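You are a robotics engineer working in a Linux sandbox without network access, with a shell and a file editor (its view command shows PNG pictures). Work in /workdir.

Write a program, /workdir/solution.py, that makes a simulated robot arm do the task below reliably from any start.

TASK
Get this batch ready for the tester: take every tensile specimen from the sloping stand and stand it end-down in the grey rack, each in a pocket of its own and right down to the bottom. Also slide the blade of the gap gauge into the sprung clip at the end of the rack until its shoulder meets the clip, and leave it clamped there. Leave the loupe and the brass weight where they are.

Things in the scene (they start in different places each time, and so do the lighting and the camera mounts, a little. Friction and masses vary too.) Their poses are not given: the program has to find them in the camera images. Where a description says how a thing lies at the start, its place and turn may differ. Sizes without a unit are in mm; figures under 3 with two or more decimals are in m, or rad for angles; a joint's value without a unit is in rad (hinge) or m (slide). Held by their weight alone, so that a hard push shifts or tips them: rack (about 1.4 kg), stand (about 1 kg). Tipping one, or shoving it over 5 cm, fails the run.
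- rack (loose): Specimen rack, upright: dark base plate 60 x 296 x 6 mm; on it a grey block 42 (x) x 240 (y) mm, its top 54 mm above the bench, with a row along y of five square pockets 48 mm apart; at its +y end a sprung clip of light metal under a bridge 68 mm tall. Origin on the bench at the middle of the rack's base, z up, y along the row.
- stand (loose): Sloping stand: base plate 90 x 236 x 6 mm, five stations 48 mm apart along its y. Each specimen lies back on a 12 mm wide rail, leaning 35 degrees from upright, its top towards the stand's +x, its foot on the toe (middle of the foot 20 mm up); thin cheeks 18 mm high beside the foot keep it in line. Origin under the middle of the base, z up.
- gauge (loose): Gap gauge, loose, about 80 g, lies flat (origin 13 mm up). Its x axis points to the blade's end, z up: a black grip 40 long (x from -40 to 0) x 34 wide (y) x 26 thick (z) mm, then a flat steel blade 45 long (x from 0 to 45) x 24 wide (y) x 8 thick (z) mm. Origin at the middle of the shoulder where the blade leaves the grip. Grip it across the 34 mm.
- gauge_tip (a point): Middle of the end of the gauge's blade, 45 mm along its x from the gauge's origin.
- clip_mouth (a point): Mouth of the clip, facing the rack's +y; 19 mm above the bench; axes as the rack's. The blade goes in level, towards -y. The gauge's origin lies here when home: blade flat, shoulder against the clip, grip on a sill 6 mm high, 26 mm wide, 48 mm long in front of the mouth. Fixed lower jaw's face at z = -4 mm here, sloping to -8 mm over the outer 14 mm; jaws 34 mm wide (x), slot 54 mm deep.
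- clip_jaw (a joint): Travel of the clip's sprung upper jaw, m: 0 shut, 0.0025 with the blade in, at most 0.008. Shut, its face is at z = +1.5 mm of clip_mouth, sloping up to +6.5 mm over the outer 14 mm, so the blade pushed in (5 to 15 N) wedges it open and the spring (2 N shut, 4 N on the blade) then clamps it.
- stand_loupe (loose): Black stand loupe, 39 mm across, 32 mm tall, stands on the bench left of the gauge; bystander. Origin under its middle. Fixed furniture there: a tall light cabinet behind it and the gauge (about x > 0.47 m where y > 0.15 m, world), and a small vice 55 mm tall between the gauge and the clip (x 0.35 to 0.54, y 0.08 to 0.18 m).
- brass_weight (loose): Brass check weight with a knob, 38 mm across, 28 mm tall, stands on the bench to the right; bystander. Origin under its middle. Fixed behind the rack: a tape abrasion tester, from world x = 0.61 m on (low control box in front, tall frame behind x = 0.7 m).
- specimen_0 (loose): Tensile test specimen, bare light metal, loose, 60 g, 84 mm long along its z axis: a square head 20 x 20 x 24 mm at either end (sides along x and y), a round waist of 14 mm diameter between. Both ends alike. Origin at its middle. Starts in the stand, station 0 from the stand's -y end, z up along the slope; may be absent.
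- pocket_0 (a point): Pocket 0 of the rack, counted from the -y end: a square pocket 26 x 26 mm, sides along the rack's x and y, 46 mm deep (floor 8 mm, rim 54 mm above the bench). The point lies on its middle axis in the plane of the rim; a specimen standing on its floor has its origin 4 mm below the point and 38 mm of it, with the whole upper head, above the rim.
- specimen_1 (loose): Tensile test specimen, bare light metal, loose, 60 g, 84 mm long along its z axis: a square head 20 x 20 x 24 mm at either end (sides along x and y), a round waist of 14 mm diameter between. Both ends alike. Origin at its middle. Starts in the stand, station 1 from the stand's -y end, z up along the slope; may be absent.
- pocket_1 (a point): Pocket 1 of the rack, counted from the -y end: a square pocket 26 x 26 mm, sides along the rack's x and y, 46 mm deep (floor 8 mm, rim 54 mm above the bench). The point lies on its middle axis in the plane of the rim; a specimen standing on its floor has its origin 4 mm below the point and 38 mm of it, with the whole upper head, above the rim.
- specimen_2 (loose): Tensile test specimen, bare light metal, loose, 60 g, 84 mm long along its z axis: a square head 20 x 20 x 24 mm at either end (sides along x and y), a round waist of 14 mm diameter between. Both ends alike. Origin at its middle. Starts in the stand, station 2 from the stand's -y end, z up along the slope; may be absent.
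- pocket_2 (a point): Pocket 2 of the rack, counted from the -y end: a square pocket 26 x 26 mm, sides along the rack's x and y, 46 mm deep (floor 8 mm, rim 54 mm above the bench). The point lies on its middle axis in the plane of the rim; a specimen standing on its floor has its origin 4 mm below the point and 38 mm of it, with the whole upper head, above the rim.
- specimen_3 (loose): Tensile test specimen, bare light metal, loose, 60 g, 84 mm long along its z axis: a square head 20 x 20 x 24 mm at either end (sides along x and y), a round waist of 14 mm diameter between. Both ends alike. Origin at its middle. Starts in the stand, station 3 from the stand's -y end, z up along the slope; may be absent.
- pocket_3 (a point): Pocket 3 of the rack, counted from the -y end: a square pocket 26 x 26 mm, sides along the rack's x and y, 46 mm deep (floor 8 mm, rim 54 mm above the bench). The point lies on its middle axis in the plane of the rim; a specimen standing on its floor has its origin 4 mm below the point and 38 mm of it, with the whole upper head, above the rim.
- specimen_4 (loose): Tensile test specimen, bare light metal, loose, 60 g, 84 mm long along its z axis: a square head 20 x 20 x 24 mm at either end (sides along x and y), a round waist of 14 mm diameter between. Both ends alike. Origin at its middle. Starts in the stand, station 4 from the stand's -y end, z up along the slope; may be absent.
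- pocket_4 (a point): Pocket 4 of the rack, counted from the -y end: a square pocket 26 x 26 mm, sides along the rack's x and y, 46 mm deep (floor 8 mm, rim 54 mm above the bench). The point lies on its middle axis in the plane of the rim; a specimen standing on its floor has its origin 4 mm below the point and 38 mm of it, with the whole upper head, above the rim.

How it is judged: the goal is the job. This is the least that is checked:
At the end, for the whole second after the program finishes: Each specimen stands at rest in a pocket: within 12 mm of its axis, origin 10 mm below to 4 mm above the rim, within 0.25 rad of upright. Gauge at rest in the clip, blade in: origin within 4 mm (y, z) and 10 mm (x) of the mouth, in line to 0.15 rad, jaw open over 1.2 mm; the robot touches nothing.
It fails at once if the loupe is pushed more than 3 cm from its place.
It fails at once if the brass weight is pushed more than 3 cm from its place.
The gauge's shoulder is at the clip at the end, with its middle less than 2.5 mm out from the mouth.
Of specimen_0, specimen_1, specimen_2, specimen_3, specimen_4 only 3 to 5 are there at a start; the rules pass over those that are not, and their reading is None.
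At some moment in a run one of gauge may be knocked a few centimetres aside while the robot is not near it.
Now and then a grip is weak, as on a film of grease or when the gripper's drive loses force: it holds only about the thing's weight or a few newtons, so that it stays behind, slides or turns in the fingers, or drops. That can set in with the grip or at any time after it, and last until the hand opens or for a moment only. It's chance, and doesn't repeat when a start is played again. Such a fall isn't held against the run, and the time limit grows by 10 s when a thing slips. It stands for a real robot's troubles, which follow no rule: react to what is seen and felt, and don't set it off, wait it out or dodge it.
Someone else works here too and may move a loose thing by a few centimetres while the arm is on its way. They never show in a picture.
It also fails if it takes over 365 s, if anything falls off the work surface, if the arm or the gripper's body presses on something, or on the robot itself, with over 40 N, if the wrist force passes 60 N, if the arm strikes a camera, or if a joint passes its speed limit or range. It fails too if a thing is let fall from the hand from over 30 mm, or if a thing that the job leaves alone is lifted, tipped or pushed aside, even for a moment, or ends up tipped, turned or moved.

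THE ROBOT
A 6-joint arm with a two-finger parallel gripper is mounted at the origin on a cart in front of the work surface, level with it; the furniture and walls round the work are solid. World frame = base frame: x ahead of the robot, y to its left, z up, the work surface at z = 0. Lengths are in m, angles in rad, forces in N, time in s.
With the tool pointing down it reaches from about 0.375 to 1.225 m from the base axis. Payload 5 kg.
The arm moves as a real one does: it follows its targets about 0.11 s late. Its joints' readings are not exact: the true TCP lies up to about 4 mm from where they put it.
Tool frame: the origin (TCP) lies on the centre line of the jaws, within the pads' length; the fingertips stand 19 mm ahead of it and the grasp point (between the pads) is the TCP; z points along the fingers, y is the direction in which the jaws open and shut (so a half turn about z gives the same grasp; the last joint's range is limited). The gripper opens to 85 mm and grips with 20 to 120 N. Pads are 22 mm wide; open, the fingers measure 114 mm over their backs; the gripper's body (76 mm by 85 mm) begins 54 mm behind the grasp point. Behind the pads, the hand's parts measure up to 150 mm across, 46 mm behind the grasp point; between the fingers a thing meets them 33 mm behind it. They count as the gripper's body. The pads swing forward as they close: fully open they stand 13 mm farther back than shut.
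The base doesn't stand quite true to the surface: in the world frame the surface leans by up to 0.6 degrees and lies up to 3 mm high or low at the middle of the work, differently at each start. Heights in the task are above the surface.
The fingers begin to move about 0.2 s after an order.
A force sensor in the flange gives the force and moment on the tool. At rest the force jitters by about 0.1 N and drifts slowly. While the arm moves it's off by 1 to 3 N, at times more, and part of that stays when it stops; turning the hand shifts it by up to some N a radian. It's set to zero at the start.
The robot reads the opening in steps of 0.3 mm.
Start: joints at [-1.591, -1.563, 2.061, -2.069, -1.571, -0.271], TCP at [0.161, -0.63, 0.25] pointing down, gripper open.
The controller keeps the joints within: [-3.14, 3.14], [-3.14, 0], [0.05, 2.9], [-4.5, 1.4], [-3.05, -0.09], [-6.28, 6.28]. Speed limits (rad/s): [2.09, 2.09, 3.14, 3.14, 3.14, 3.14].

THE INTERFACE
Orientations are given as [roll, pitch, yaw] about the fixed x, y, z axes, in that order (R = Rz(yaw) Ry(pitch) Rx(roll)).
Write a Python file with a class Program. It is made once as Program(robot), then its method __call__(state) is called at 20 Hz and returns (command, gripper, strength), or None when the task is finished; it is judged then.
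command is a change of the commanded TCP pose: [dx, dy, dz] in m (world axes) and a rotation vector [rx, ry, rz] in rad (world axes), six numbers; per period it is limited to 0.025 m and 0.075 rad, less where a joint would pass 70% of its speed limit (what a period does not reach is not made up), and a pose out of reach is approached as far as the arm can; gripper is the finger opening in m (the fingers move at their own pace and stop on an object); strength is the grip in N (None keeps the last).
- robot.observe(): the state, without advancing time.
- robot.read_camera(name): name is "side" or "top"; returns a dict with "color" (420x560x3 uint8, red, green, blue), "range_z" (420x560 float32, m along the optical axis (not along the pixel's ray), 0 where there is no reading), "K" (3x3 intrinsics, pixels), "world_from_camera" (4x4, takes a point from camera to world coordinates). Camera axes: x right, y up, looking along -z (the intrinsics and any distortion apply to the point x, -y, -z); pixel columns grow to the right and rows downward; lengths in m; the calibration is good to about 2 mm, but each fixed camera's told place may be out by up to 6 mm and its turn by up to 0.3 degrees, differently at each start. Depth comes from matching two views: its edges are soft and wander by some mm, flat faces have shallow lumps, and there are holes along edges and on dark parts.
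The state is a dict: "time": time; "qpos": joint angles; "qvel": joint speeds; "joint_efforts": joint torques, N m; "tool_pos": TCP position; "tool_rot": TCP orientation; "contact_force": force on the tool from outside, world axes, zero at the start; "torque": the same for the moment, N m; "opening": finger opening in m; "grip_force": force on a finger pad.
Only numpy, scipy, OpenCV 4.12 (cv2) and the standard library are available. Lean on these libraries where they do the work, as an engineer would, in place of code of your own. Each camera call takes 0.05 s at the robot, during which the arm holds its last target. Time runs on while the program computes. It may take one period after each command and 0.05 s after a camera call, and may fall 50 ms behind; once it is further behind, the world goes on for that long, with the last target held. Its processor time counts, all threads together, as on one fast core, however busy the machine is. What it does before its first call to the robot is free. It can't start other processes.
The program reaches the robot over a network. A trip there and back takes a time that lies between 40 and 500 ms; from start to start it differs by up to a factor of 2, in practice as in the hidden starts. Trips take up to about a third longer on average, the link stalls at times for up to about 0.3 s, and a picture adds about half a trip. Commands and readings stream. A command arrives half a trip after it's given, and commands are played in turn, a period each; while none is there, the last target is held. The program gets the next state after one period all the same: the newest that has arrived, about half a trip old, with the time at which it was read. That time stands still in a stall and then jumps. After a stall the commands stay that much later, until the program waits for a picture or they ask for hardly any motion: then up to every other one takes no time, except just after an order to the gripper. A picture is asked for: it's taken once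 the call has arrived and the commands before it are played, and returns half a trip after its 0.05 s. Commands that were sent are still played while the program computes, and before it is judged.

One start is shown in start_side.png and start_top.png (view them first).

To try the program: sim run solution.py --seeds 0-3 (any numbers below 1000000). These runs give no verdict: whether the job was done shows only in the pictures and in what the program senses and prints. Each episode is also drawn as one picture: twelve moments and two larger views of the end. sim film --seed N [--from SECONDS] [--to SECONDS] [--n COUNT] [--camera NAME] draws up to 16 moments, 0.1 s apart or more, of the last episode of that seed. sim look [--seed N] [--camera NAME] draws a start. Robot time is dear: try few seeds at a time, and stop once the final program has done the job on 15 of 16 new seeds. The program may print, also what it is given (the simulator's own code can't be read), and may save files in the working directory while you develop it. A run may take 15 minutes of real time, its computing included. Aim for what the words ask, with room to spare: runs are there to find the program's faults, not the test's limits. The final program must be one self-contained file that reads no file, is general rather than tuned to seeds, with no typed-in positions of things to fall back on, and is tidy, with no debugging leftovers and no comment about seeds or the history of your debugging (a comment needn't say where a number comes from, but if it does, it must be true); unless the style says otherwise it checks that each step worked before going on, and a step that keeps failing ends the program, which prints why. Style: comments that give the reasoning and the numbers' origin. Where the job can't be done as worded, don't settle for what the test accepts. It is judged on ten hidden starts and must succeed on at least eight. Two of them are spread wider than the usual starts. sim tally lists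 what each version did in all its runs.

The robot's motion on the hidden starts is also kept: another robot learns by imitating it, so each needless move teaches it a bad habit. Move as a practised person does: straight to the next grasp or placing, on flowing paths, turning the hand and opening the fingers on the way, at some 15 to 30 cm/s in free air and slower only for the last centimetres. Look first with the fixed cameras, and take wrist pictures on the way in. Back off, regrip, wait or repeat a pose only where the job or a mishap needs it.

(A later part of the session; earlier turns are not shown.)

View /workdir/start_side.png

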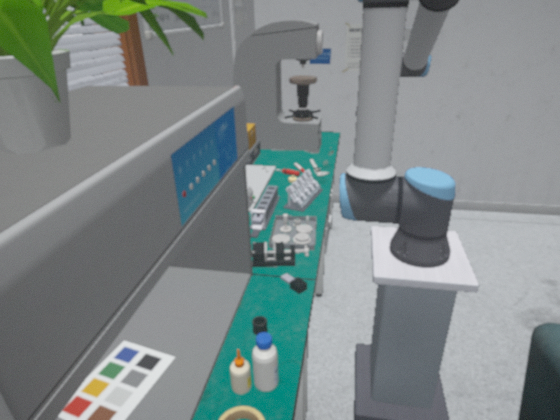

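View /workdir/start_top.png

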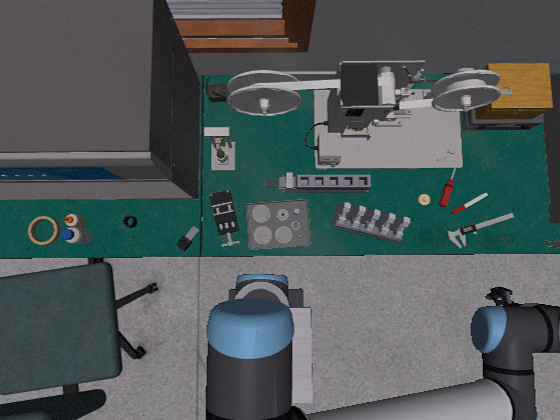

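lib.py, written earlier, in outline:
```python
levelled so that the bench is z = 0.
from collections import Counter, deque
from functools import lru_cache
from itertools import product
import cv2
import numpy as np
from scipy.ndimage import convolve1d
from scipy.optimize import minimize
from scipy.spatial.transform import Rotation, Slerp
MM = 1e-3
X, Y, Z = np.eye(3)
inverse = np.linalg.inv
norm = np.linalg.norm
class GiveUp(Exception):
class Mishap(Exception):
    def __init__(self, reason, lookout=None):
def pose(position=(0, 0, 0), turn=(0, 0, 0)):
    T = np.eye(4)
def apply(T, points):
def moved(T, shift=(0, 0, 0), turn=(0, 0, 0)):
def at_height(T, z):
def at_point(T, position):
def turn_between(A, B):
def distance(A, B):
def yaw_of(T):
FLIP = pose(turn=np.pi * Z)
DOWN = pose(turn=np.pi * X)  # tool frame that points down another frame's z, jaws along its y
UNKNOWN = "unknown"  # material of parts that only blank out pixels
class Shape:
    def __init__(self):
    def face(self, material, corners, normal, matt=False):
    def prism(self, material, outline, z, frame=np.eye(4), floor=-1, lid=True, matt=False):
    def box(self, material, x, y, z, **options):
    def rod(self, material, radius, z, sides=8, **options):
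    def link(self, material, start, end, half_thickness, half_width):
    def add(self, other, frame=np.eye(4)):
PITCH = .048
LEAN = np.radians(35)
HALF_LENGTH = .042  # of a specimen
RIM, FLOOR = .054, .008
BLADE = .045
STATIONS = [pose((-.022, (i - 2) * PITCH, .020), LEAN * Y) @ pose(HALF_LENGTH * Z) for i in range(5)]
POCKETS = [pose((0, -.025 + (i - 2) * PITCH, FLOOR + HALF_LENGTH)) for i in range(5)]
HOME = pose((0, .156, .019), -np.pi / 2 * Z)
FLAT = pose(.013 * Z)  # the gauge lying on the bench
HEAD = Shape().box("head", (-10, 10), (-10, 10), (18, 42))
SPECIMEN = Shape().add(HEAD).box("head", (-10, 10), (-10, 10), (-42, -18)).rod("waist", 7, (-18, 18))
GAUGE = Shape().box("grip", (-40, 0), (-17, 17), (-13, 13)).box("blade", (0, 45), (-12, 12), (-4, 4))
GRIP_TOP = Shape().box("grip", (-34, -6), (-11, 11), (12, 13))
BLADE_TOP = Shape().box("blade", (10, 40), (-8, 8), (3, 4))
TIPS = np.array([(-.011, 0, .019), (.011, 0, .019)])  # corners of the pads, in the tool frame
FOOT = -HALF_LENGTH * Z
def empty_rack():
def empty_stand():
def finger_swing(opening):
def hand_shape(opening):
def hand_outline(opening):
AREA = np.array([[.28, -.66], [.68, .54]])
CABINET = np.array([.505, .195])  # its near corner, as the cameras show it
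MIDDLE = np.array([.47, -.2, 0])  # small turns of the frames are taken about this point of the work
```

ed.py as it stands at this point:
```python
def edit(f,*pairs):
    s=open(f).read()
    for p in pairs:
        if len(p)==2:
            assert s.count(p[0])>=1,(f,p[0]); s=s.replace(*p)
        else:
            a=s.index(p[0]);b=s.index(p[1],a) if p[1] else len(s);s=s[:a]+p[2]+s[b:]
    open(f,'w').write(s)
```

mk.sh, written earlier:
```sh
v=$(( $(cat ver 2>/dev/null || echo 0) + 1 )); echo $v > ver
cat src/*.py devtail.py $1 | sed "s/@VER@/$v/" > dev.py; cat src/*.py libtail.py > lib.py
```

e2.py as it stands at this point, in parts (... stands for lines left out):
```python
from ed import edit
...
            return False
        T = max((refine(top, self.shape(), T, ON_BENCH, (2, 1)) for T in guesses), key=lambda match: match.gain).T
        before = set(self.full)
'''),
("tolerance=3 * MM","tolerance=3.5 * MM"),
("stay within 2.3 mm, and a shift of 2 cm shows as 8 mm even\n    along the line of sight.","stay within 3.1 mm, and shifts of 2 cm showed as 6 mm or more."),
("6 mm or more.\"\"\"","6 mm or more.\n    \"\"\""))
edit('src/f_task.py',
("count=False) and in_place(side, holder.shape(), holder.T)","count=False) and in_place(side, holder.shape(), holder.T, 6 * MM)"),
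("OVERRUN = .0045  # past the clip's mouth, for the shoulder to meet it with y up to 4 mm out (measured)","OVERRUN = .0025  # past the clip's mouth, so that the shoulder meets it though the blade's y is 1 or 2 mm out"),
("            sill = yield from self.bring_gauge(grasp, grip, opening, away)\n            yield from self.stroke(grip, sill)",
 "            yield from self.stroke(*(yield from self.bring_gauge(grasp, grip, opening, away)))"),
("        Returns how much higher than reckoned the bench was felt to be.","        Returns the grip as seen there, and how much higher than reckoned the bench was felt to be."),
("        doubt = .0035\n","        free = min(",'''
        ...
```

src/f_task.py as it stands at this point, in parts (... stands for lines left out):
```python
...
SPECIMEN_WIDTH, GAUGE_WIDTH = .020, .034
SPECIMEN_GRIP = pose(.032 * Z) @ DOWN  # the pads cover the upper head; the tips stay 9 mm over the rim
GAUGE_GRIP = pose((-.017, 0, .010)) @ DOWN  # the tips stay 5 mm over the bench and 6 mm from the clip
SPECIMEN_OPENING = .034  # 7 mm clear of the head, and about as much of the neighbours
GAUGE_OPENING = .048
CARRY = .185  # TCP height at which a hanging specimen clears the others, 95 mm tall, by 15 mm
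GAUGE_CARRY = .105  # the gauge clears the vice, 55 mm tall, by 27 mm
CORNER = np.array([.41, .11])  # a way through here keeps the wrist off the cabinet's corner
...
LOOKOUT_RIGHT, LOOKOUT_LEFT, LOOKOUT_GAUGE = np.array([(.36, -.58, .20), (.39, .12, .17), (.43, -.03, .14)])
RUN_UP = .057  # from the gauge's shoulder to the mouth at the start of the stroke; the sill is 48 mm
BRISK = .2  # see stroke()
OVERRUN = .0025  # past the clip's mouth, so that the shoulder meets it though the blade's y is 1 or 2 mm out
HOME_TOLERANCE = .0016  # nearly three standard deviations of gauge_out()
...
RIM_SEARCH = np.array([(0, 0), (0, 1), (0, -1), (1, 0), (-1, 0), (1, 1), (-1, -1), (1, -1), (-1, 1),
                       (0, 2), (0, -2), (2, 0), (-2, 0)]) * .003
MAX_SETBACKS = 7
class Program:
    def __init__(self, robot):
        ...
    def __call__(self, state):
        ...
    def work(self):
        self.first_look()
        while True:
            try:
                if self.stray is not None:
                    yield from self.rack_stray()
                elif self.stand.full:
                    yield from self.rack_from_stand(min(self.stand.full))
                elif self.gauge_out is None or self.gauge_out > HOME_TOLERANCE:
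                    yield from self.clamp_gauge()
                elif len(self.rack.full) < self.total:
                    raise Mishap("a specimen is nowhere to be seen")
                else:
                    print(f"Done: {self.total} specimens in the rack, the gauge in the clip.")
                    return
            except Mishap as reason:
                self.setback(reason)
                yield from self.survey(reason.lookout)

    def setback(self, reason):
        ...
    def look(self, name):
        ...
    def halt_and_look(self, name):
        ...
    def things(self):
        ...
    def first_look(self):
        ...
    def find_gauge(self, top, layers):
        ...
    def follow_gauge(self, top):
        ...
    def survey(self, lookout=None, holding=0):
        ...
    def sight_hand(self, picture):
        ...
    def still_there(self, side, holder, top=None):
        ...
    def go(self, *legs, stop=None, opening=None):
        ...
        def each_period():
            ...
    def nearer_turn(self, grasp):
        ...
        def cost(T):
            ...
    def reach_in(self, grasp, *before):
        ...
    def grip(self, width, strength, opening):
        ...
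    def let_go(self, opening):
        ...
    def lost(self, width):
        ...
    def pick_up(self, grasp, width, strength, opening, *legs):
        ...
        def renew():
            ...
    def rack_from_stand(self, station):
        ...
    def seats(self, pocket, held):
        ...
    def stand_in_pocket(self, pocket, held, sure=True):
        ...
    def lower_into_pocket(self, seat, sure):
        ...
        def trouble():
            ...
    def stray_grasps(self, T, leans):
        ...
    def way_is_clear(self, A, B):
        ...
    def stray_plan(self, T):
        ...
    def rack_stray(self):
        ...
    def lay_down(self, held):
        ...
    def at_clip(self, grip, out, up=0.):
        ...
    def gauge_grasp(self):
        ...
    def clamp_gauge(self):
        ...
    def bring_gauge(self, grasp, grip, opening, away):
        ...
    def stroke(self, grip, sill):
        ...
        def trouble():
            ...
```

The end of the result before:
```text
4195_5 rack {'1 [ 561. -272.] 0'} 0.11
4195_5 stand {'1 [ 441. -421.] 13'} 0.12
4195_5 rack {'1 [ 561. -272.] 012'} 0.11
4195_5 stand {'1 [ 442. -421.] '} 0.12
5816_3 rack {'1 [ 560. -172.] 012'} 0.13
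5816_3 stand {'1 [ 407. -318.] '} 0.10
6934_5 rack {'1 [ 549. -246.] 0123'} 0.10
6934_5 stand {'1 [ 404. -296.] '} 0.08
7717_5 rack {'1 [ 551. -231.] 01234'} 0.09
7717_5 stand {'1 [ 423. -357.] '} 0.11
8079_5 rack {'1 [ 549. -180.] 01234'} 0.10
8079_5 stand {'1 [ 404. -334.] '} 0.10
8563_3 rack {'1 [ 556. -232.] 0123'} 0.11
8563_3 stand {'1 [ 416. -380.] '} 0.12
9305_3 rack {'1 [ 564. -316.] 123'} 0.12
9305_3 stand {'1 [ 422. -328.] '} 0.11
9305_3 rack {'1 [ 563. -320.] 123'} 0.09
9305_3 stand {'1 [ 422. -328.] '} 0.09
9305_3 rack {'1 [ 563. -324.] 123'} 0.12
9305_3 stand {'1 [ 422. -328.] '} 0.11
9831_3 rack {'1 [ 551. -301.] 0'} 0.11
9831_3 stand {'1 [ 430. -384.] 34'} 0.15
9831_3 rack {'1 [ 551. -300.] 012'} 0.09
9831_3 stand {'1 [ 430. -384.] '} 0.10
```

```bash
cd /workdir; cat > drop.py <<'E'

Base2=Program
class Program(Base2):
    n=0;k=0;last=''
    def __call__(s,st):
        c=Base2.__call__(s,st)
        if c is None: return c
        if DEV['tag']!=s.last:
            s.last=DEV['tag'];s.k=0
            if s.last=='carry': s.n+=1
        if s.last=='carry' and s.n==2:
            ident=int(s.file[-11:-7].strip('r_')) if 0 else 0
            z=(s.arm.target())[2,3]
            if s.k or (z>ZDROP and s.arm.opening==0):
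                s.k+=1
                if s.k<4: return c[0],.024,c[2]
        return c
ZDROP=.125
E
sh mk.sh drop.py; sim run dev.py --seeds 13 2>&1 | cut -c1-200
```

```text
seed 13: ran (95.95 s, 5.8 s of it while the program computed)
  peaks (forces smoothed over 0.04 s; joint_speed as a share of its limit): {'wrist_N': 39.32, 'joint_speed': 0.55}; upsets: ['rack was moved 32 mm at 3.3 s', 'gauge knocked at 54.2 s']
  printed:
    /workdir/logs/r4791_7.pkl
    0.2 locate stand [ 440.48 -349.79] 0.081 0.227 1.000 {0, 1, 2}
    0.2 locate rack [ 562.2 -232.5] -0.046 0.184 1.000 set()
    0.2 gauge [400.97 256.39] 0.060 0.165 1.000 2.023
    4.2 locate rack [ 544.71 -259.14] -0.044 0.253 1.000 set()
    At 15 s: the specimen stayed behind
    At 17 s: the specimen has left its station
    18.7 locate rack [ 544.72 -259.01] -0.044 0.269 1.000 {0}
    18.7 locate stand [ 440.56 -349.6 ] 0.081 0.323 1.000 {2}
    18.7 gauge out 0.200 27.918
    18.7 gauge [400.97 256.26] 0.067 0.162 1.000 0.674
    18.7 plan [ 462.99 -345.61   93.6 ] [-0.33 -0.56 -0.76] 1
    At 29 s: the fingers did not close on the thing
    31.5 locate rack [ 544.72 -259.02] -0.044 0.274 1.000 {0}
    31.5 locate stand [ 440.63 -349.68] 0.079 0.293 1.000 {2}
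    31.5 gauge out 0.200 28.996
    31.5 gauge [400.98 256.36] 0.063 0.163 1.000 1.345
    The fallen specimen is out of the fingers' reach for now
    41.5 gauge grasp True 0 0.048
    49.2 sag 2.617 [-1.4   2.86] 0.385 0.226
    51.1 touch True 0.528 39.911
    55.0 locate rack [ 544.79 -260.86] -0.045 0.333 1.000 {0, 1}
    55.0 locate stand [ 440.67 -349.76] 0.080 0.314 0.991 set()
    55.0 gauge out 0.000 0.168
    55.0 plan [ 442.97 -372.27   50.13] [ 0.8   0.19 -0.58] 2
    At 70 s: the specimen did not go in
    At 72 s: the specimen did not go in
    At 74 s: the specimen did not go in
    At 76 s: the specimen did not go in
    At 77 s: the specimen did not go in
    At 79 s: the specimen's foot is 6 mm off in the hand
    At 81 s: the specimen did not go in
    At 83 s: the specimen did not go in
    At 85 s: the specimen did not go in
    At 87 s: the specimen did not go in
    At 89 s: the specimen did not go in
    At 91 s: the specimen's foot is 17 mm off in the hand
    Done: 3 specimens in the rack, the gauge in the clip.
seed 13 drawn, picture: /workdir/pics/film_34_13.png
1 run
```

```bash
cd /workdir; export OMP_NUM_THREADS=1; sed -n '/^14\./,$p' logs/r4791_7.txt | grep -v " gap " | cut -c1-150; python3 - <<'E'
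from lib import *
L,P=load('4791_7');ims=[]
for i,r in enumerate(P):
    if r[0]=='survey' or (r[1]=='top' and 16<r[4]['time']<18):
        p=pic(r);u,v=p.project(np.array([.47,-.33,0]))[0].astype(int)
        ims.append(cv2.resize(np.clip(p.color[v-40:v+35,u-45:u+45,::-1]*1.3,0,255).astype(np.uint8),None,fx=7,fy=7,interpolation=cv2.INTER_CUBIC))
    if r[0]=='inhand' and r[4]['time']>60 or r[0]=='insert' and r[4]['time']>60:
        p=pic(r);u,v=p.project(r[5][:3,3])[0].astype(int)
        if len(ims)<12: ims.append(cv2.resize(np.clip(p.color[v-25:v+50,u-25:u+25,::-1]*1.3,0,255).astype(np.uint8),None,fx=6,fy=6,interpolation=cv2.INTER_CUBIC))
sheet(ims)
E
```

View /workdir/top.png

```text
14.1 gripped 19.584 25.721
At 15 s: the specimen stayed behind
16.4 hand top [-0.27  1.08 -0.34] 0.397 0.291
16.7 hand side [ 0.32  0.17 -0.32] 0.361 0.902
16.7    in_place [ 0.14  0.44 -0.9 ] 0.309 0.997
16.7    in_place [ 1.06  0.39 -0.38] 0.314 0.998
At 17 s: the specimen has left its station
18.2 TAG survey
18.7 locate rack [ 544.72 -259.01] -0.044 0.269 1.000 {0}
18.7 locate stand [ 440.56 -349.6 ] 0.081 0.323 1.000 {2}
18.7 gauge out 0.200 27.918
18.7 gauge [400.97 256.26] 0.067 0.162 1.000 0.674
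18.7    gauge shades 43.495 147.366
18.7    stray 125 -131.304 [ 493.98 -356.77   22.7 ] [166.43  73.43] 120
18.7    stray 125 -134.779 [ 492.17 -355.71   26.06] [164.64  65.57] 131
18.7    stray 125 -133.556 [ 494.26 -355.88   23.47] [-16.62 109.93] 120
18.7    stray 62 -146.480 [ 429.77 -351.64   24.07] [119.01 111.32] 99
18.7    stray 62 -80.596 [ 437.85 -369.93   29.61] [303.17  83.09] 111
18.7    stray 62 -220.636 [ 452.71 -359.82   56.58] [59.95 40.49] 119
18.7    stray 50 -15.013 [ 552.7  -123.66   36.3 ] [291.25  36.93] 146
18.7    stray 50 -70.600 [ 557.23 -143.61   27.5 ] [286.16 106.48] 141
18.7    stray 50 -49.991 [ 558.91 -141.72   17.6 ] [285.04 100.74] 151
18.7    stray colour [ 0.5  -2.64  0.  ] -0.001 0.849
18.7 TAG stray
18.7 plan [ 462.99 -345.61   93.6 ] [-0.33 -0.56 -0.76] 1
28.9 gripped 28.288 25.877
At 29 s: the fingers did not close on the thing
31.0 TAG survey
31.5 locate rack [ 544.72 -259.02] -0.044 0.274 1.000 {0}
31.5 locate stand [ 440.63 -349.68] 0.079 0.293 1.000 {2}
31.5 gauge out 0.200 28.996
31.5 gauge [400.98 256.36] 0.063 0.163 1.000 1.345
31.5    gauge shades 44.031 146.422
31.5    stray 125 -131.402 [ 515.65 -338.29   18.03] [50.65 85.53] 107
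31.5    stray 125 -132.332 [ 515.23 -337.67   18.18] [231.96  94.18] 102
31.5    stray 125 -137.153 [ 518.9  -340.09   15.17] [42.67 94.96] 94
31.5    stray 73 -106.829 [ 445.11 -378.61   34.93] [124.79  97.23] 96
31.5    stray 73 -105.258 [ 449.42 -381.64   34.49] [306.43  87.07] 85
31.5    stray 73 -105.054 [ 446.26 -379.53   35.85] [307.21  75.61] 70
31.5    stray 29 -58.719 [669.21 131.54  95.54] [14.67 33.92] 155
31.5    stray 29 -38.724 [672.36 133.64 103.39] [179.02 -25.52] 123
31.5    stray 29 -40.761 [684.89 134.65 105.16] [78.15 -4.4 ] 121
31.5    stray colour [ 4.57 -0.24  0.  ] -0.073 1.109
31.5 TAG stray
The fallen specimen is out of the fingers' reach for now
31.5 TAG fetch 2
35.0 hand side [ 0.29 -0.04  0.2 ] 0.350 0.810
35.0    in_place [-0.14  0.34 -0.76] 0.274 0.994
35.0    in_place [ 1.02  0.36 -0.34] 0.270 0.998
35.9 TAG carry
36.5 gripped 19.584 25.904
38.0 TAG inhand 25.706
38.5 hand side [-1.49 -0.57  0.88] 0.205 0.769
38.5    in_place [ 1.04  0.31 -0.24] 0.293 0.984
38.5    hang 10.351 7.606 4 4
38.5 TAG insert
41.4    in_place [-0.02  0.03  0.01] 0.179 1.000
41.5 TAG gauge
41.5 gauge grasp True 0 0.048
44.9 hand side [ 2.39  0.81 -0.75] 0.431 0.737
44.9    in_place [ 0.15 -0.37  0.51] 0.326 0.920
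45.8 TAG gcarry
46.3 gripped 33.184 40.590
48.8 TAG ingauge 39.911
49.2    in_place [-0.07  0.08 -0.03] 0.291 0.969
49.2 sag 2.617 [-1.4   2.86] 0.385 0.226
51.1 TAG touch
51.1 touch True 0.528 39.911
52.4    stroke
 [[ 56.9  56.8  56.8  56.8  56.8  56.8  56.9  57.   57.   57.   56.9  56.2  54.4  52.5  47.3  40.   34.3  27.1  22.7  18.2  15.3  13.3  11.2   9.2   7
 [  0.4   0.9   1.3   1.6   1.6  -0.   -0.   -0.    0.2   0.4   0.4   0.4   0.9   1.    1.1   1.1   1.1   0.6   0.2   0.2   0.8   0.9   0.8   0.9   0.
 [ -8.4 -11.3 -14.9 -17.1 -17.1  -7.5  -2.5   0.1   0.9   1.1   1.1   1.3   1.3   0.8   0.6   0.6   0.7   3.4   5.5   5.5   5.4   5.2   4.9   4.8   4.
54.5 TAG survey
55.0 locate rack [ 544.79 -260.86] -0.045 0.333 1.000 {0, 1}
55.0 locate stand [ 440.67 -349.76] 0.080 0.314 0.991 set()
55.0 gauge out 0.000 0.168
55.0    stray 216 -402.120 [ 473.54 -366.52   26.87] [195.3   69.99] 96
55.0    stray 216 -402.204 [ 473.52 -366.36   26.85] [ 15.1  110.17] 130
55.0    stray 216 -402.015 [ 473.32 -366.45   26.83] [195.13  69.98] 108
55.0    stray 56 -69.905 [ 525.66 -271.59   26.51] [90.32 72.56] 102
55.0    stray 56 -67.345 [ 526.52 -262.97   22.64] [89.06 90.54] 90
55.0    stray 56 -66.518 [ 526.37 -263.03   23.57] [269.1  97.5] 73
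55.0    stray 60 -50.563 [ 548.06 -117.42   38.31] [274.26  59.77] 89
55.0    stray 60 -58.298 [ 556.84 -117.57   39.09] [267.86  60.65] 127
55.0    stray 60 -46.850 [ 545.95 -115.89   38.08] [267.33  63.07] 96
55.0    stray colour [-3.14  0.57  0.  ] -0.031 0.678
55.0 TAG stray
55.0 plan [ 442.97 -372.27   50.13] [ 0.8   0.19 -0.58] 2
64.1 gripped 22.032 26.423
68.1 TAG inhand 26.266
68.7    in_place [ 1.29  0.49 -0.5 ] 0.460 0.956
68.7    hang 16.251 15.373 2 10
68.7 TAG insert
At 70 s: the specimen did not go in
70.8    in_place [ 1.57  0.63 -0.67] 0.460 0.952
At 72 s: the specimen did not go in
72.7    in_place [ 1.59  0.61 -0.61] 0.470 0.959
At 74 s: the specimen did not go in
74.5    in_place [ 1.47  0.62 -0.69] 0.443 0.904
At 76 s: the specimen did not go in
76.4    in_place [ 1.43  0.57 -0.6 ] 0.435 0.909
At 77 s: the specimen did not go in
78.2    in_place [ 1.44  0.55 -0.55] 0.432 0.933
78.9 TAG inhand 26.266
79.4    in_place [ 1.47  0.55 -0.54] 0.456 0.955
79.4    hang 6.007 2.461 -4 0
At 79 s: the specimen's foot is 6 mm off in the hand
79.4 TAG insert
At 81 s: the specimen did not go in
81.8    in_place [ 1.61  0.66 -0.71] 0.481 0.954
At 83 s: the specimen did not go in
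83.6    in_place [ 1.26  0.5  -0.52] 0.459 0.947
At 85 s: the specimen did not go in
85.5    in_place [ 1.74  0.66 -0.66] 0.454 0.956
At 87 s: the specimen did not go in
87.5    in_place [ 1.48  0.61 -0.67] 0.459 0.934
At 89 s: the specimen did not go in
89.5    in_place [ 1.53  0.59 -0.6 ] 0.462 0.955
90.1 TAG inhand 26.266
90.6    in_place [ 1.36  0.45 -0.38] 0.464 0.980
90.6    hang 14.814 8.780 8 16
At 91 s: the specimen's foot is 17 mm off in the hand
90.6 TAG insert
Done: 3 specimens in the rack, the gauge in the clip.
```

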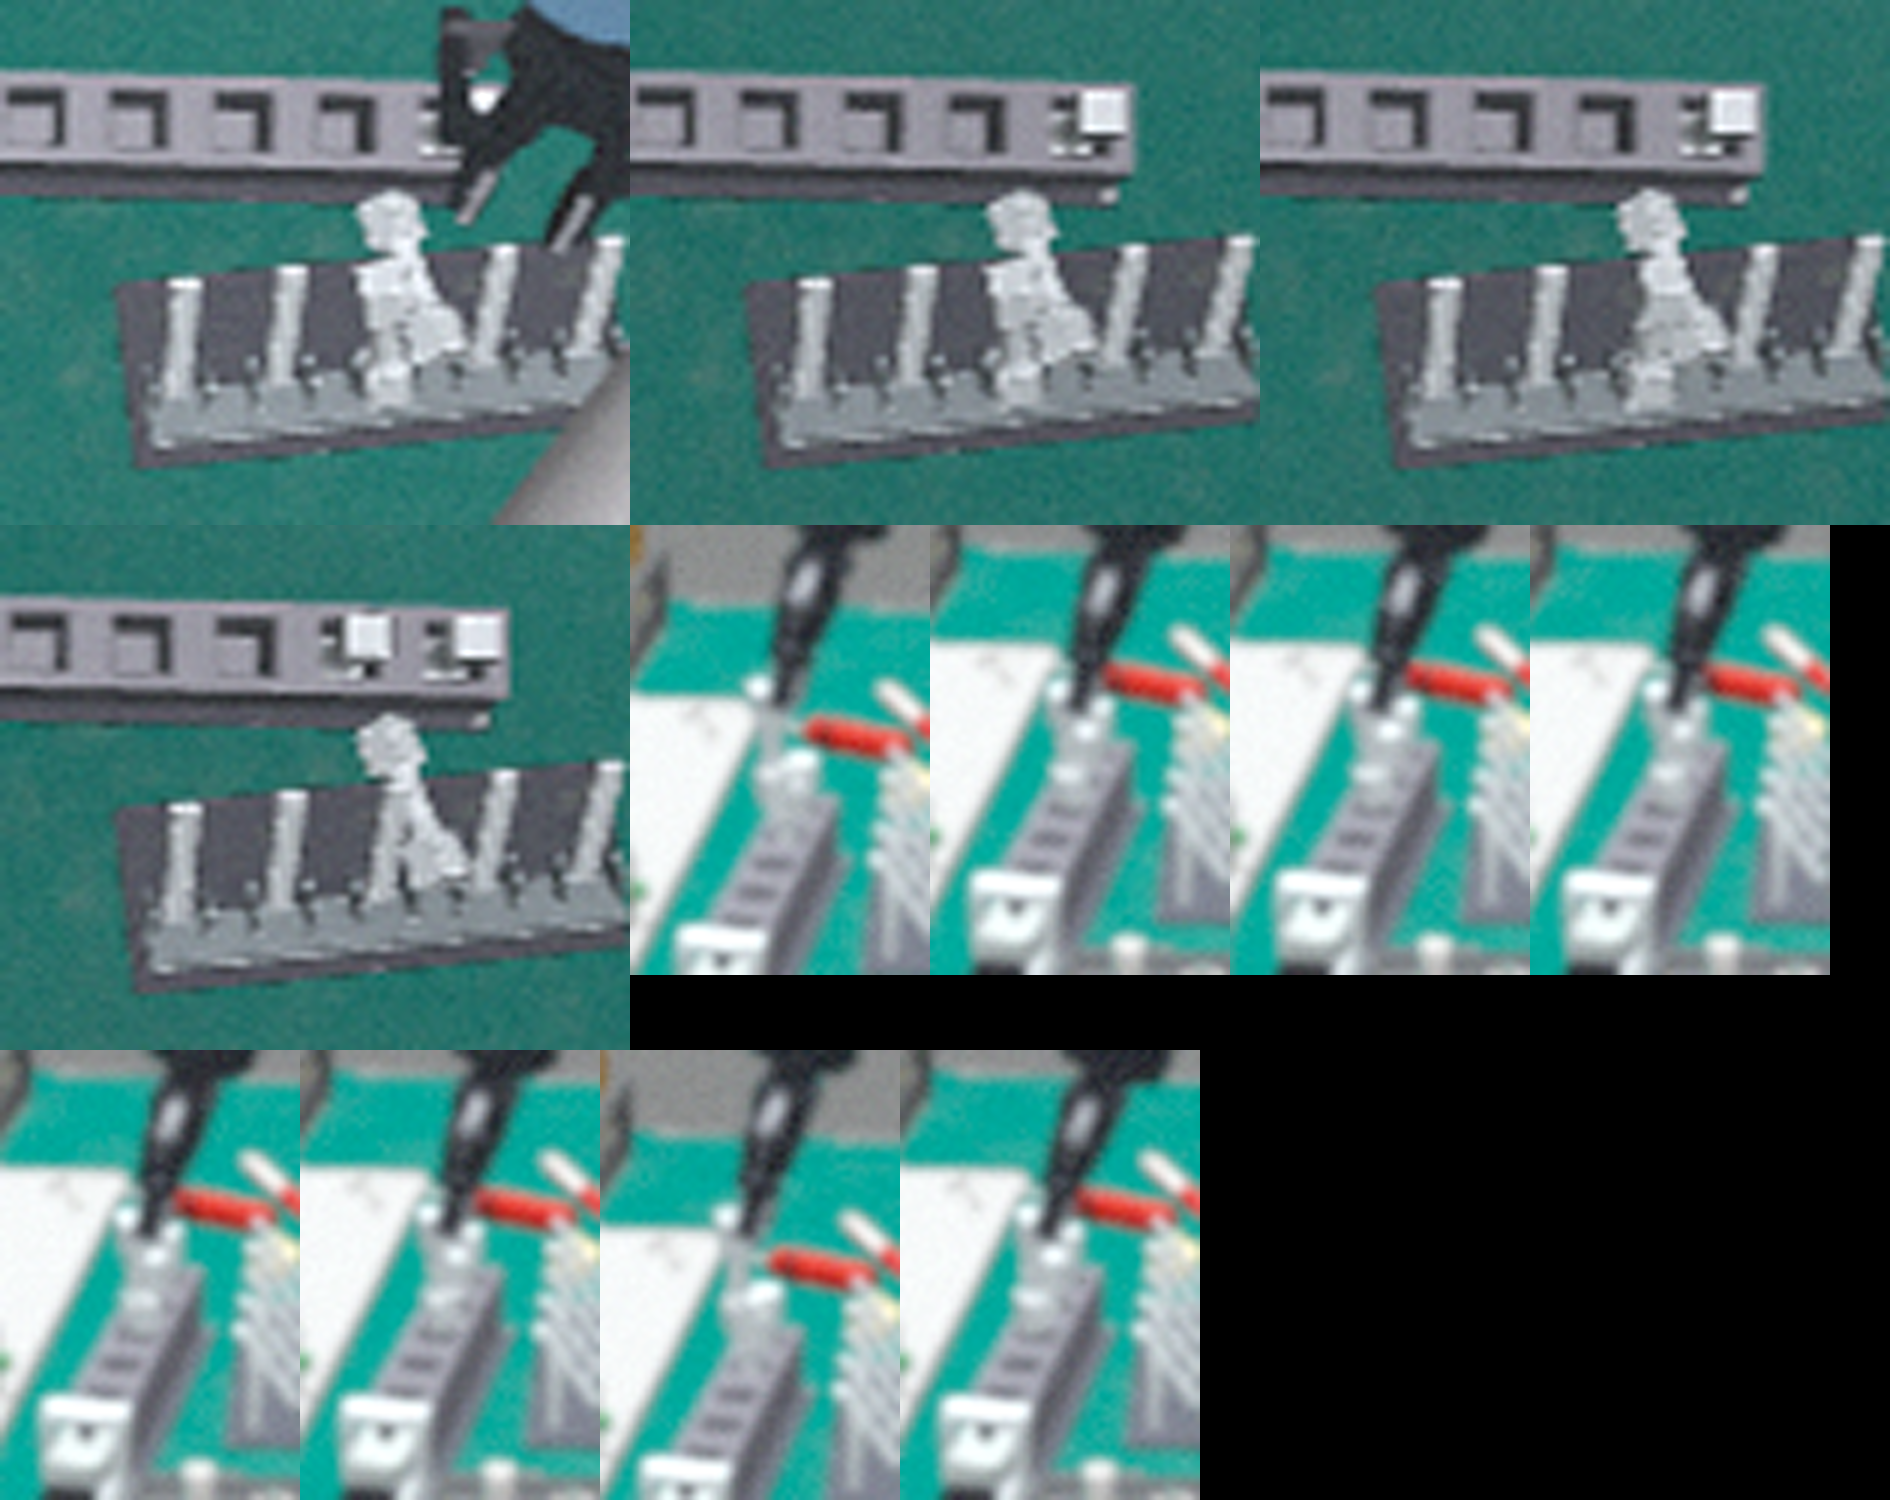

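```bash
cd /workdir; cat > e3.py <<'E'
from ed import edit
edit('src/f_task.py',
('''                if self.stray is not None:
                    yield from self.rack_stray()
                elif self.stand.full:
                    yield from self.rack_from_stand(min(self.stand.full))
''','''                # A fallen specimen comes first, as it may be in the way, unless others crowd it.
                if self.stray is not None and all(distance(self.stray, self.stand.place(i)) > .08 for i in self.stand.full):
                    yield from self.rack_stray()
                elif self.stand.full:
                    yield from self.rack_from_stand(min(self.stand.full))
                    if self.stray is not None:
                        yield from self.survey()
'''))
E
python3 e3.py; cat > drop.py <<'E'

Base2=Program
class Program(Base2):
    n=0;k=0;g=0;last=''
    def __call__(s,st):
        c=Base2.__call__(s,st)
        if c is None: return c
        if DEV['tag']!=s.last:
            s.last=DEV['tag'];s.k=0
            if s.last=='carry': s.n+=1
            if s.last=='gcarry': s.g+=1
        T=s.arm.target()
        if s.last=='carry' and s.n==2:
            if s.k or (T[2,2]<-.9 and s.arm.opening==0):
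                s.k+=1
                if s.k<4: return c[0],.024,c[2]
        if s.last=='gcarry' and s.g==1:
            if s.k or (T[1,3]<.06 and s.arm.opening==0):
                s.k+=1
                if s.k<4: return c[0],.038,c[2]
        return c
E
sh mk.sh drop.py; sim run dev.py --seeds 14,15 2>&1 | cut -c1-200
```

```text
seed 14: ran (108.72 s, 13.87 s of it while the program computed)
  peaks (forces smoothed over 0.04 s; joint_speed as a share of its limit): {'wrist_N': 20.7, 'joint_speed': 0.34}; upsets: ['gauge knocked at 20.4 s']
  printed:
    /workdir/logs/r5548_8.pkl
    0.3 locate stand [ 443.62 -391.12] -0.108 0.295 1.000 {0, 1, 2, 3, 4}
    0.3 locate rack [ 560.56 -221.21] 0.061 0.228 1.000 set()
    0.3 gauge [420.24 334.66] 0.385 0.296 1.000 0.098
    At 6 s: weak grip, gripping again
    At 16 s: weak grip, gripping again
    At 19 s: a specimen slipped out of the fingers
    21.6 locate rack [ 560.64 -221.01] 0.062 0.261 1.000 {0}
    21.6 locate stand [ 443.65 -390.93] -0.110 0.308 1.000 {2, 3, 4}
    21.6 gauge out -0.800 28.408
    21.6 gauge [435.5  279.45] -0.079 0.259 1.000 -1.549
    33.4 locate rack [ 560.63 -220.86] 0.061 0.282 1.000 {0, 1}
    33.4 locate stand [ 443.73 -390.92] -0.111 0.294 1.000 {3, 4}
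    33.4 gauge out -0.900 27.507
    33.4 gauge [435.47 279.54] -0.081 0.261 1.000 -0.135
    45.6 locate rack [ 560.55 -220.87] 0.061 0.299 1.000 {0, 1, 2}
    45.6 locate stand [ 443.76 -390.9 ] -0.112 0.286 1.000 {4}
    45.6 gauge out -0.700 27.942
    45.6 gauge [435.42 279.61] -0.086 0.259 1.000 -1.314
    58.0 locate rack [ 560.53 -220.9 ] 0.061 0.323 1.000 {0, 1, 2, 3}
    58.0 locate stand [ 443.72 -390.85] -0.112 0.271 1.000 set()
    58.0 gauge out -0.800 27.248
    58.0 gauge [435.47 279.51] -0.081 0.265 1.000 -0.879
    The fallen specimen is out of the fingers' reach for now
    58.0 gauge grasp True 0 0.048
    At 68 s: the gauge slipped out of the fingers
    71.5 locate rack [ 560.46 -220.96] 0.063 0.415 1.000 {0, 1, 2, 3}
    71.5 locate stand [ 443.74 -390.87] -0.112 0.274 1.000 set()
    71.5 gauge out 15.000 16.502
    71.5 gauge [550.34  -9.19] -1.159 0.269 1.000 0.875
    The fallen specimen is out of the fingers' reach for now
    71.5 gauge grasp True 0 0.048
    78.2 sag -1.374 [-0.77 -0.66] 0.549 0.272
    79.8 touch True 0.199 39.597
    83.7 locate rack [ 560.63 -222.15] 0.061 0.435 1.000 {0, 1, 2, 3}
    83.7 locate stand [ 443.75 -390.87] -0.112 0.278 1.000 set()
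    83.7 gauge out -0.600 -1.200
    The fallen specimen is out of the fingers' reach for now
    At 84 s: a specimen is nowhere to be seen
    88.3 locate rack [ 560.57 -222.23] 0.061 0.428 1.000 {0, 1, 2, 3}
    88.3 locate stand [ 443.73 -390.87] -0.112 0.275 1.000 set()
    88.3 gauge out -0.600 -2.233
    The fallen specimen is out of the fingers' reach for now
    At 88 s: a specimen is nowhere to be seen
    90.3 locate rack [ 560.61 -222.14] 0.061 0.430 1.000 {0, 1, 2, 3}
    90.3 locate stand [ 443.73 -390.86] -0.112 0.273 1.000 set()
    90.3 gauge out -0.800 0.854
    The fallen specimen is out of the fingers' reach for now
    At 90 s: a specimen is nowhere to be seen
    92.0 locate rack [ 560.61 -222.17] 0.061 0.432 1.000 {0, 1, 2, 3}
    92.0 locate stand [ 443.73 -390.86] -0.111 0.272 1.000 set()
    92.0 gauge out -0.700 0.299
    92.0 plan [ 503.79 -256.92   23.61] [ 0.03 -0.5  -0.86] None
    At 99 s: the fingers could not get round the fallen specimen
    102.6 locate rack [ 560.53 -222.11] 0.061 0.449 1.000 {0, 1, 2, 3}
    102.6 locate stand [ 443.75 -390.9 ] -0.111 0.280 1.000 set()
    102.6 gauge out -0.700 0.777
    The fallen specimen is out of the fingers' reach for now
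    At 103 s: a specimen is nowhere to be seen
    104.4 locate rack [ 560.49 -222.1 ] 0.061 0.448 1.000 {0, 1, 2, 3}
    104.4 locate stand [ 443.71 -390.86] -0.112 0.273 1.000 set()
    104.4 gauge out -0.700 0.474
    The fallen specimen is out of the fingers' reach for now
    At 104 s: a specimen is nowhere to be seen
    106.3 locate rack [ 560.53 -222.09] 0.061 0.446 1.000 {0, 1, 2, 3}
    106.3 locate stand [ 443.73 -390.86] -0.112 0.276 1.000 set()
    106.3 gauge out -0.700 -1.007
    The fallen specimen is out of the fingers' reach for now
    At 106 s: a specimen is nowhere to be seen
    Stopped: a specimen is nowhere to be seen, after 7 other setbacks with no progress
seed 15: ran (124.46 s, 8.22 s of it while the program computed)
  peaks (forces smoothed over 0.04 s; joint_speed as a share of its limit): {'wrist_N': 22.12, 'joint_speed': 0.38}; upsets: ['gauge knocked at 29.9 s']
  printed:
    /workdir/logs/r3413_8.pkl
    0.2 locate stand [ 412.29 -369.44] -0.112 0.203 1.000 {1, 2, 3}
    0.2 locate rack [ 553.73 -163.  ] 0.061 0.305 1.000 set()
    0.2 gauge [415.01 281.28] -0.485 0.137 1.000 0.024
    At 8 s: the specimen's foot is 12 mm off in the hand
    At 20 s: a specimen slipped out of the fingers
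    22.0 locate rack [ 553.7  -162.77] 0.060 0.326 1.000 {0}
    22.0 locate stand [ 412.68 -369.13] -0.107 0.197 1.000 {3}
    22.0 gauge out -0.300 25.923
    22.0 gauge [414.93 281.3 ] -0.489 0.132 1.000 0.558
    The fallen specimen is out of the fingers' reach for now
    At 27 s: weak grip, gripping again
    33.1 gauge [336.54 258.17] -1.103 0.324 1.000 4.403
    33.4 gauge grasp True 0 0.048
    40.6 sag 1.169 [-1.36 -5.83] 0.522 0.390
    42.3 touch True 1.541 39.145
    46.0 locate rack [ 553.7  -162.85] 0.058 0.385 1.000 {0, 1}
    46.0 locate stand [ 413.21 -368.61] -0.113 0.186 1.000 set()
    46.0 gauge out 2.800 -0.113
    At 46 s: the gauge is not home in the clip
    The fallen specimen is out of the fingers' reach for now
    46.0 gauge grasp True 0 0.048
    52.6 locate rack [ 553.8  -164.48] 0.059 0.373 1.000 {0, 1}
    52.6 locate stand [ 413.21 -368.62] -0.112 0.181 1.000 set()
    52.6 gauge out -0.300 -1.773
    The fallen specimen is out of the fingers' reach for now
    At 53 s: a specimen is nowhere to be seen
    57.0 locate rack [ 553.82 -164.5 ] 0.059 0.371 1.000 {0, 1}
    57.0 locate stand [ 413.24 -368.64] -0.112 0.182 1.000 set()
    57.0 gauge out -0.300 -1.814
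    The fallen specimen is out of the fingers' reach for now
    At 57 s: a specimen is nowhere to be seen
    58.8 locate rack [ 553.81 -164.51] 0.059 0.373 1.000 {0, 1}
    58.8 locate stand [ 413.16 -368.64] -0.112 0.179 1.000 set()
    58.8 gauge out -0.200 -0.932
    The fallen specimen is out of the fingers' reach for now
    At 59 s: a specimen is nowhere to be seen
    60.7 locate rack [ 553.83 -164.49] 0.059 0.376 1.000 {0, 1}
    60.7 locate stand [ 413.29 -368.65] -0.112 0.182 1.000 set()
    60.7 gauge out -0.200 -2.048
    60.7 plan [ 501.4  -236.38   24.26] [ 0.04  0.24 -0.97] None
    At 80 s: the fallen specimen had to be moved to be gripped by its end
    82.0 locate rack [ 554.03 -164.56] 0.060 0.368 1.000 {0, 1}
    82.0 locate stand [ 413.17 -368.61] -0.113 0.178 1.000 set()
    82.0 gauge out 0.000 -0.187
    82.0 plan [ 509.   -405.31   23.95] [-0.03  0.77 -0.64] 2
    At 97 s: the specimen did not go in
    At 100 s: the specimen did not go in
    At 102 s: the specimen did not go in
    At 105 s: the specimen did not go in
    At 107 s: the specimen did not go in
    At 112 s: the specimen did not go in
    At 114 s: the specimen did not go in
    At 117 s: the specimen did not go in
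    Done: 3 specimens in the rack, the gauge in the clip.
seed 14 drawn, picture: /workdir/pics/film_36_14.png
seed 15 drawn, picture: /workdir/pics/film_36_15.png
2 run
```

```bash
cd /workdir; export OMP_NUM_THREADS=1; grep -h "stray" logs/r5548_8.txt | grep -v TAG | awk '$4<-100 || $3=="colour"' | cut -c1-110 | tail -24;  sed -n '1,/TAG fetch 2/p' logs/r3413_8.txt | tail -12; grep -h "stray" logs/r3413_8.txt | grep -v TAG | awk '$4<-100 || $3=="colour"' | cut -c1-110|tail; python3 - <<'E'
from lib import *
ims=[]
for f,ts in (('5548_8',(21,58,71,106)),('3413_8',(22,60,82,124))):
  L,P=load(f)
  for t in ts:
    r=min((r for r in P if r[1]=='top'),key=lambda r:abs(r[4]['time']-t))
    p=pic(r);u,v=p.project(np.array([.49,-.22,0]))[0].astype(int)
    ims.append(cv2.resize(np.clip(p.color[v-40:v+45,u-85:u+85,::-1]*1.3,0,255).astype(np.uint8),None,fx=5,fy=5,interpolation=cv2.INTER_CUBIC))
sheet(ims)
E
```

View /workdir/top.png

```text
88.3    stray 68 -183.042 [ 506.12 -289.92    8.77] [88.06 90.22] 107
88.3    stray 68 -183.649 [ 505.46 -289.76    9.31] [267.43  89.89] 100
88.3    stray 68 -182.422 [ 506.1  -289.93    9.16] [87.87 91.  ] 97
88.3    stray colour [0.35 2.9  0.  ] 0.116 0.429
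90.3    stray 126 -189.092 [ 505.08 -287.78    8.9 ] [91.52 89.94] 76
90.3    stray 126 -188.519 [ 504.6  -287.4     9.08] [271.19  90.  ] 84
90.3    stray 126 -189.004 [ 504.78 -287.84    9.  ] [92.08 89.89] 69
90.3    stray colour [0.73 0.96 0.  ] 0.042 0.427
92.0    stray 140 -194.458 [ 504.87 -287.89    9.42] [94.06 90.86] 82
92.0    stray 140 -195.451 [ 505.21 -288.39    8.83] [274.55  89.66] 85
92.0    stray 140 -195.363 [ 505.01 -288.55    8.88] [94.25 90.1 ] 81
92.0    stray colour [0.63 1.54 0.  ] -0.011 0.428
102.6    stray 124 -188.245 [ 506.69 -287.67    9.27] [90.6  91.03] 96
102.6    stray 124 -188.874 [ 506.74 -288.09    9.36] [270.47  89.37] 101
102.6    stray 124 -188.728 [ 506.73 -287.93    9.12] [90.35 90.8 ] 69
102.6    stray colour [-1.01  1.21  0.  ] 0.060 0.415
104.4    stray 135 -207.238 [ 505.6  -288.68    9.9 ] [90.03 90.74] 76
104.4    stray 135 -207.025 [ 505.77 -288.65    9.83] [269.78  89.  ] 78
104.4    stray 135 -207.262 [ 505.74 -288.6     9.53] [90.09 90.26] 82
104.4    stray colour [0.03 1.99 0.  ] 0.067 0.408
106.3    stray 103 -155.410 [ 505.95 -289.5     7.94] [90.08 89.99] 84
106.3    stray 103 -153.949 [ 506.15 -289.87    8.29] [270.23  89.97] 75
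106.3    stray 103 -155.104 [ 505.88 -289.59    7.93] [89.98 90.05] 93
106.3    stray colour [0.09 2.46 0.  ] 0.069 0.442
4.1    in_place [ 0.64  0.4  -0.72] 0.281 1.000
4.1    in_place [-0.59  0.05 -0.33] 0.495 0.915
4.1    gap stand 1 -0.613
5.2 TAG carry
5.7 gripped 19.584 26.632
7.3 TAG inhand 4.264
8.0 hand side [-1.62 -0.7   1.01] 0.267 0.778
8.0    in_place [-0.81 -0.   -0.31] 0.478 0.907
8.0    hang 12.007 10.186 2 12
At 8 s: the specimen's foot is 12 mm off in the hand
8.0 TAG insert
14.0 TAG fetch 2
60.7    stray 83 -111.962 [552.27 -20.64  41.85] [271.22  60.97] 68
60.7    stray 83 -110.977 [552.86 -19.51  42.09] [272.28  60.12] 104
60.7    stray colour [-0.34  0.48  0.  ] -0.012 0.215
82.0    stray 167 -271.434 [ 508.49 -376.5    10.95] [93.16 89.93] 85
82.0    stray 167 -271.380 [ 508.49 -376.27   10.68] [273.07  90.41] 70
82.0    stray 167 -271.653 [ 508.47 -376.8    10.56] [93.19 89.63] 68
82.0    stray 60 -116.476 [550.19 -25.02  43.22] [266.41  57.48] 113
82.0    stray 60 -117.170 [550.09 -25.14  42.64] [265.3   55.58] 103
82.0    stray 60 -117.179 [550.19 -25.68  42.  ] [264.97  55.24] 119
82.0    stray colour [-0.59  1.47  0.  ] -0.018 0.199
```

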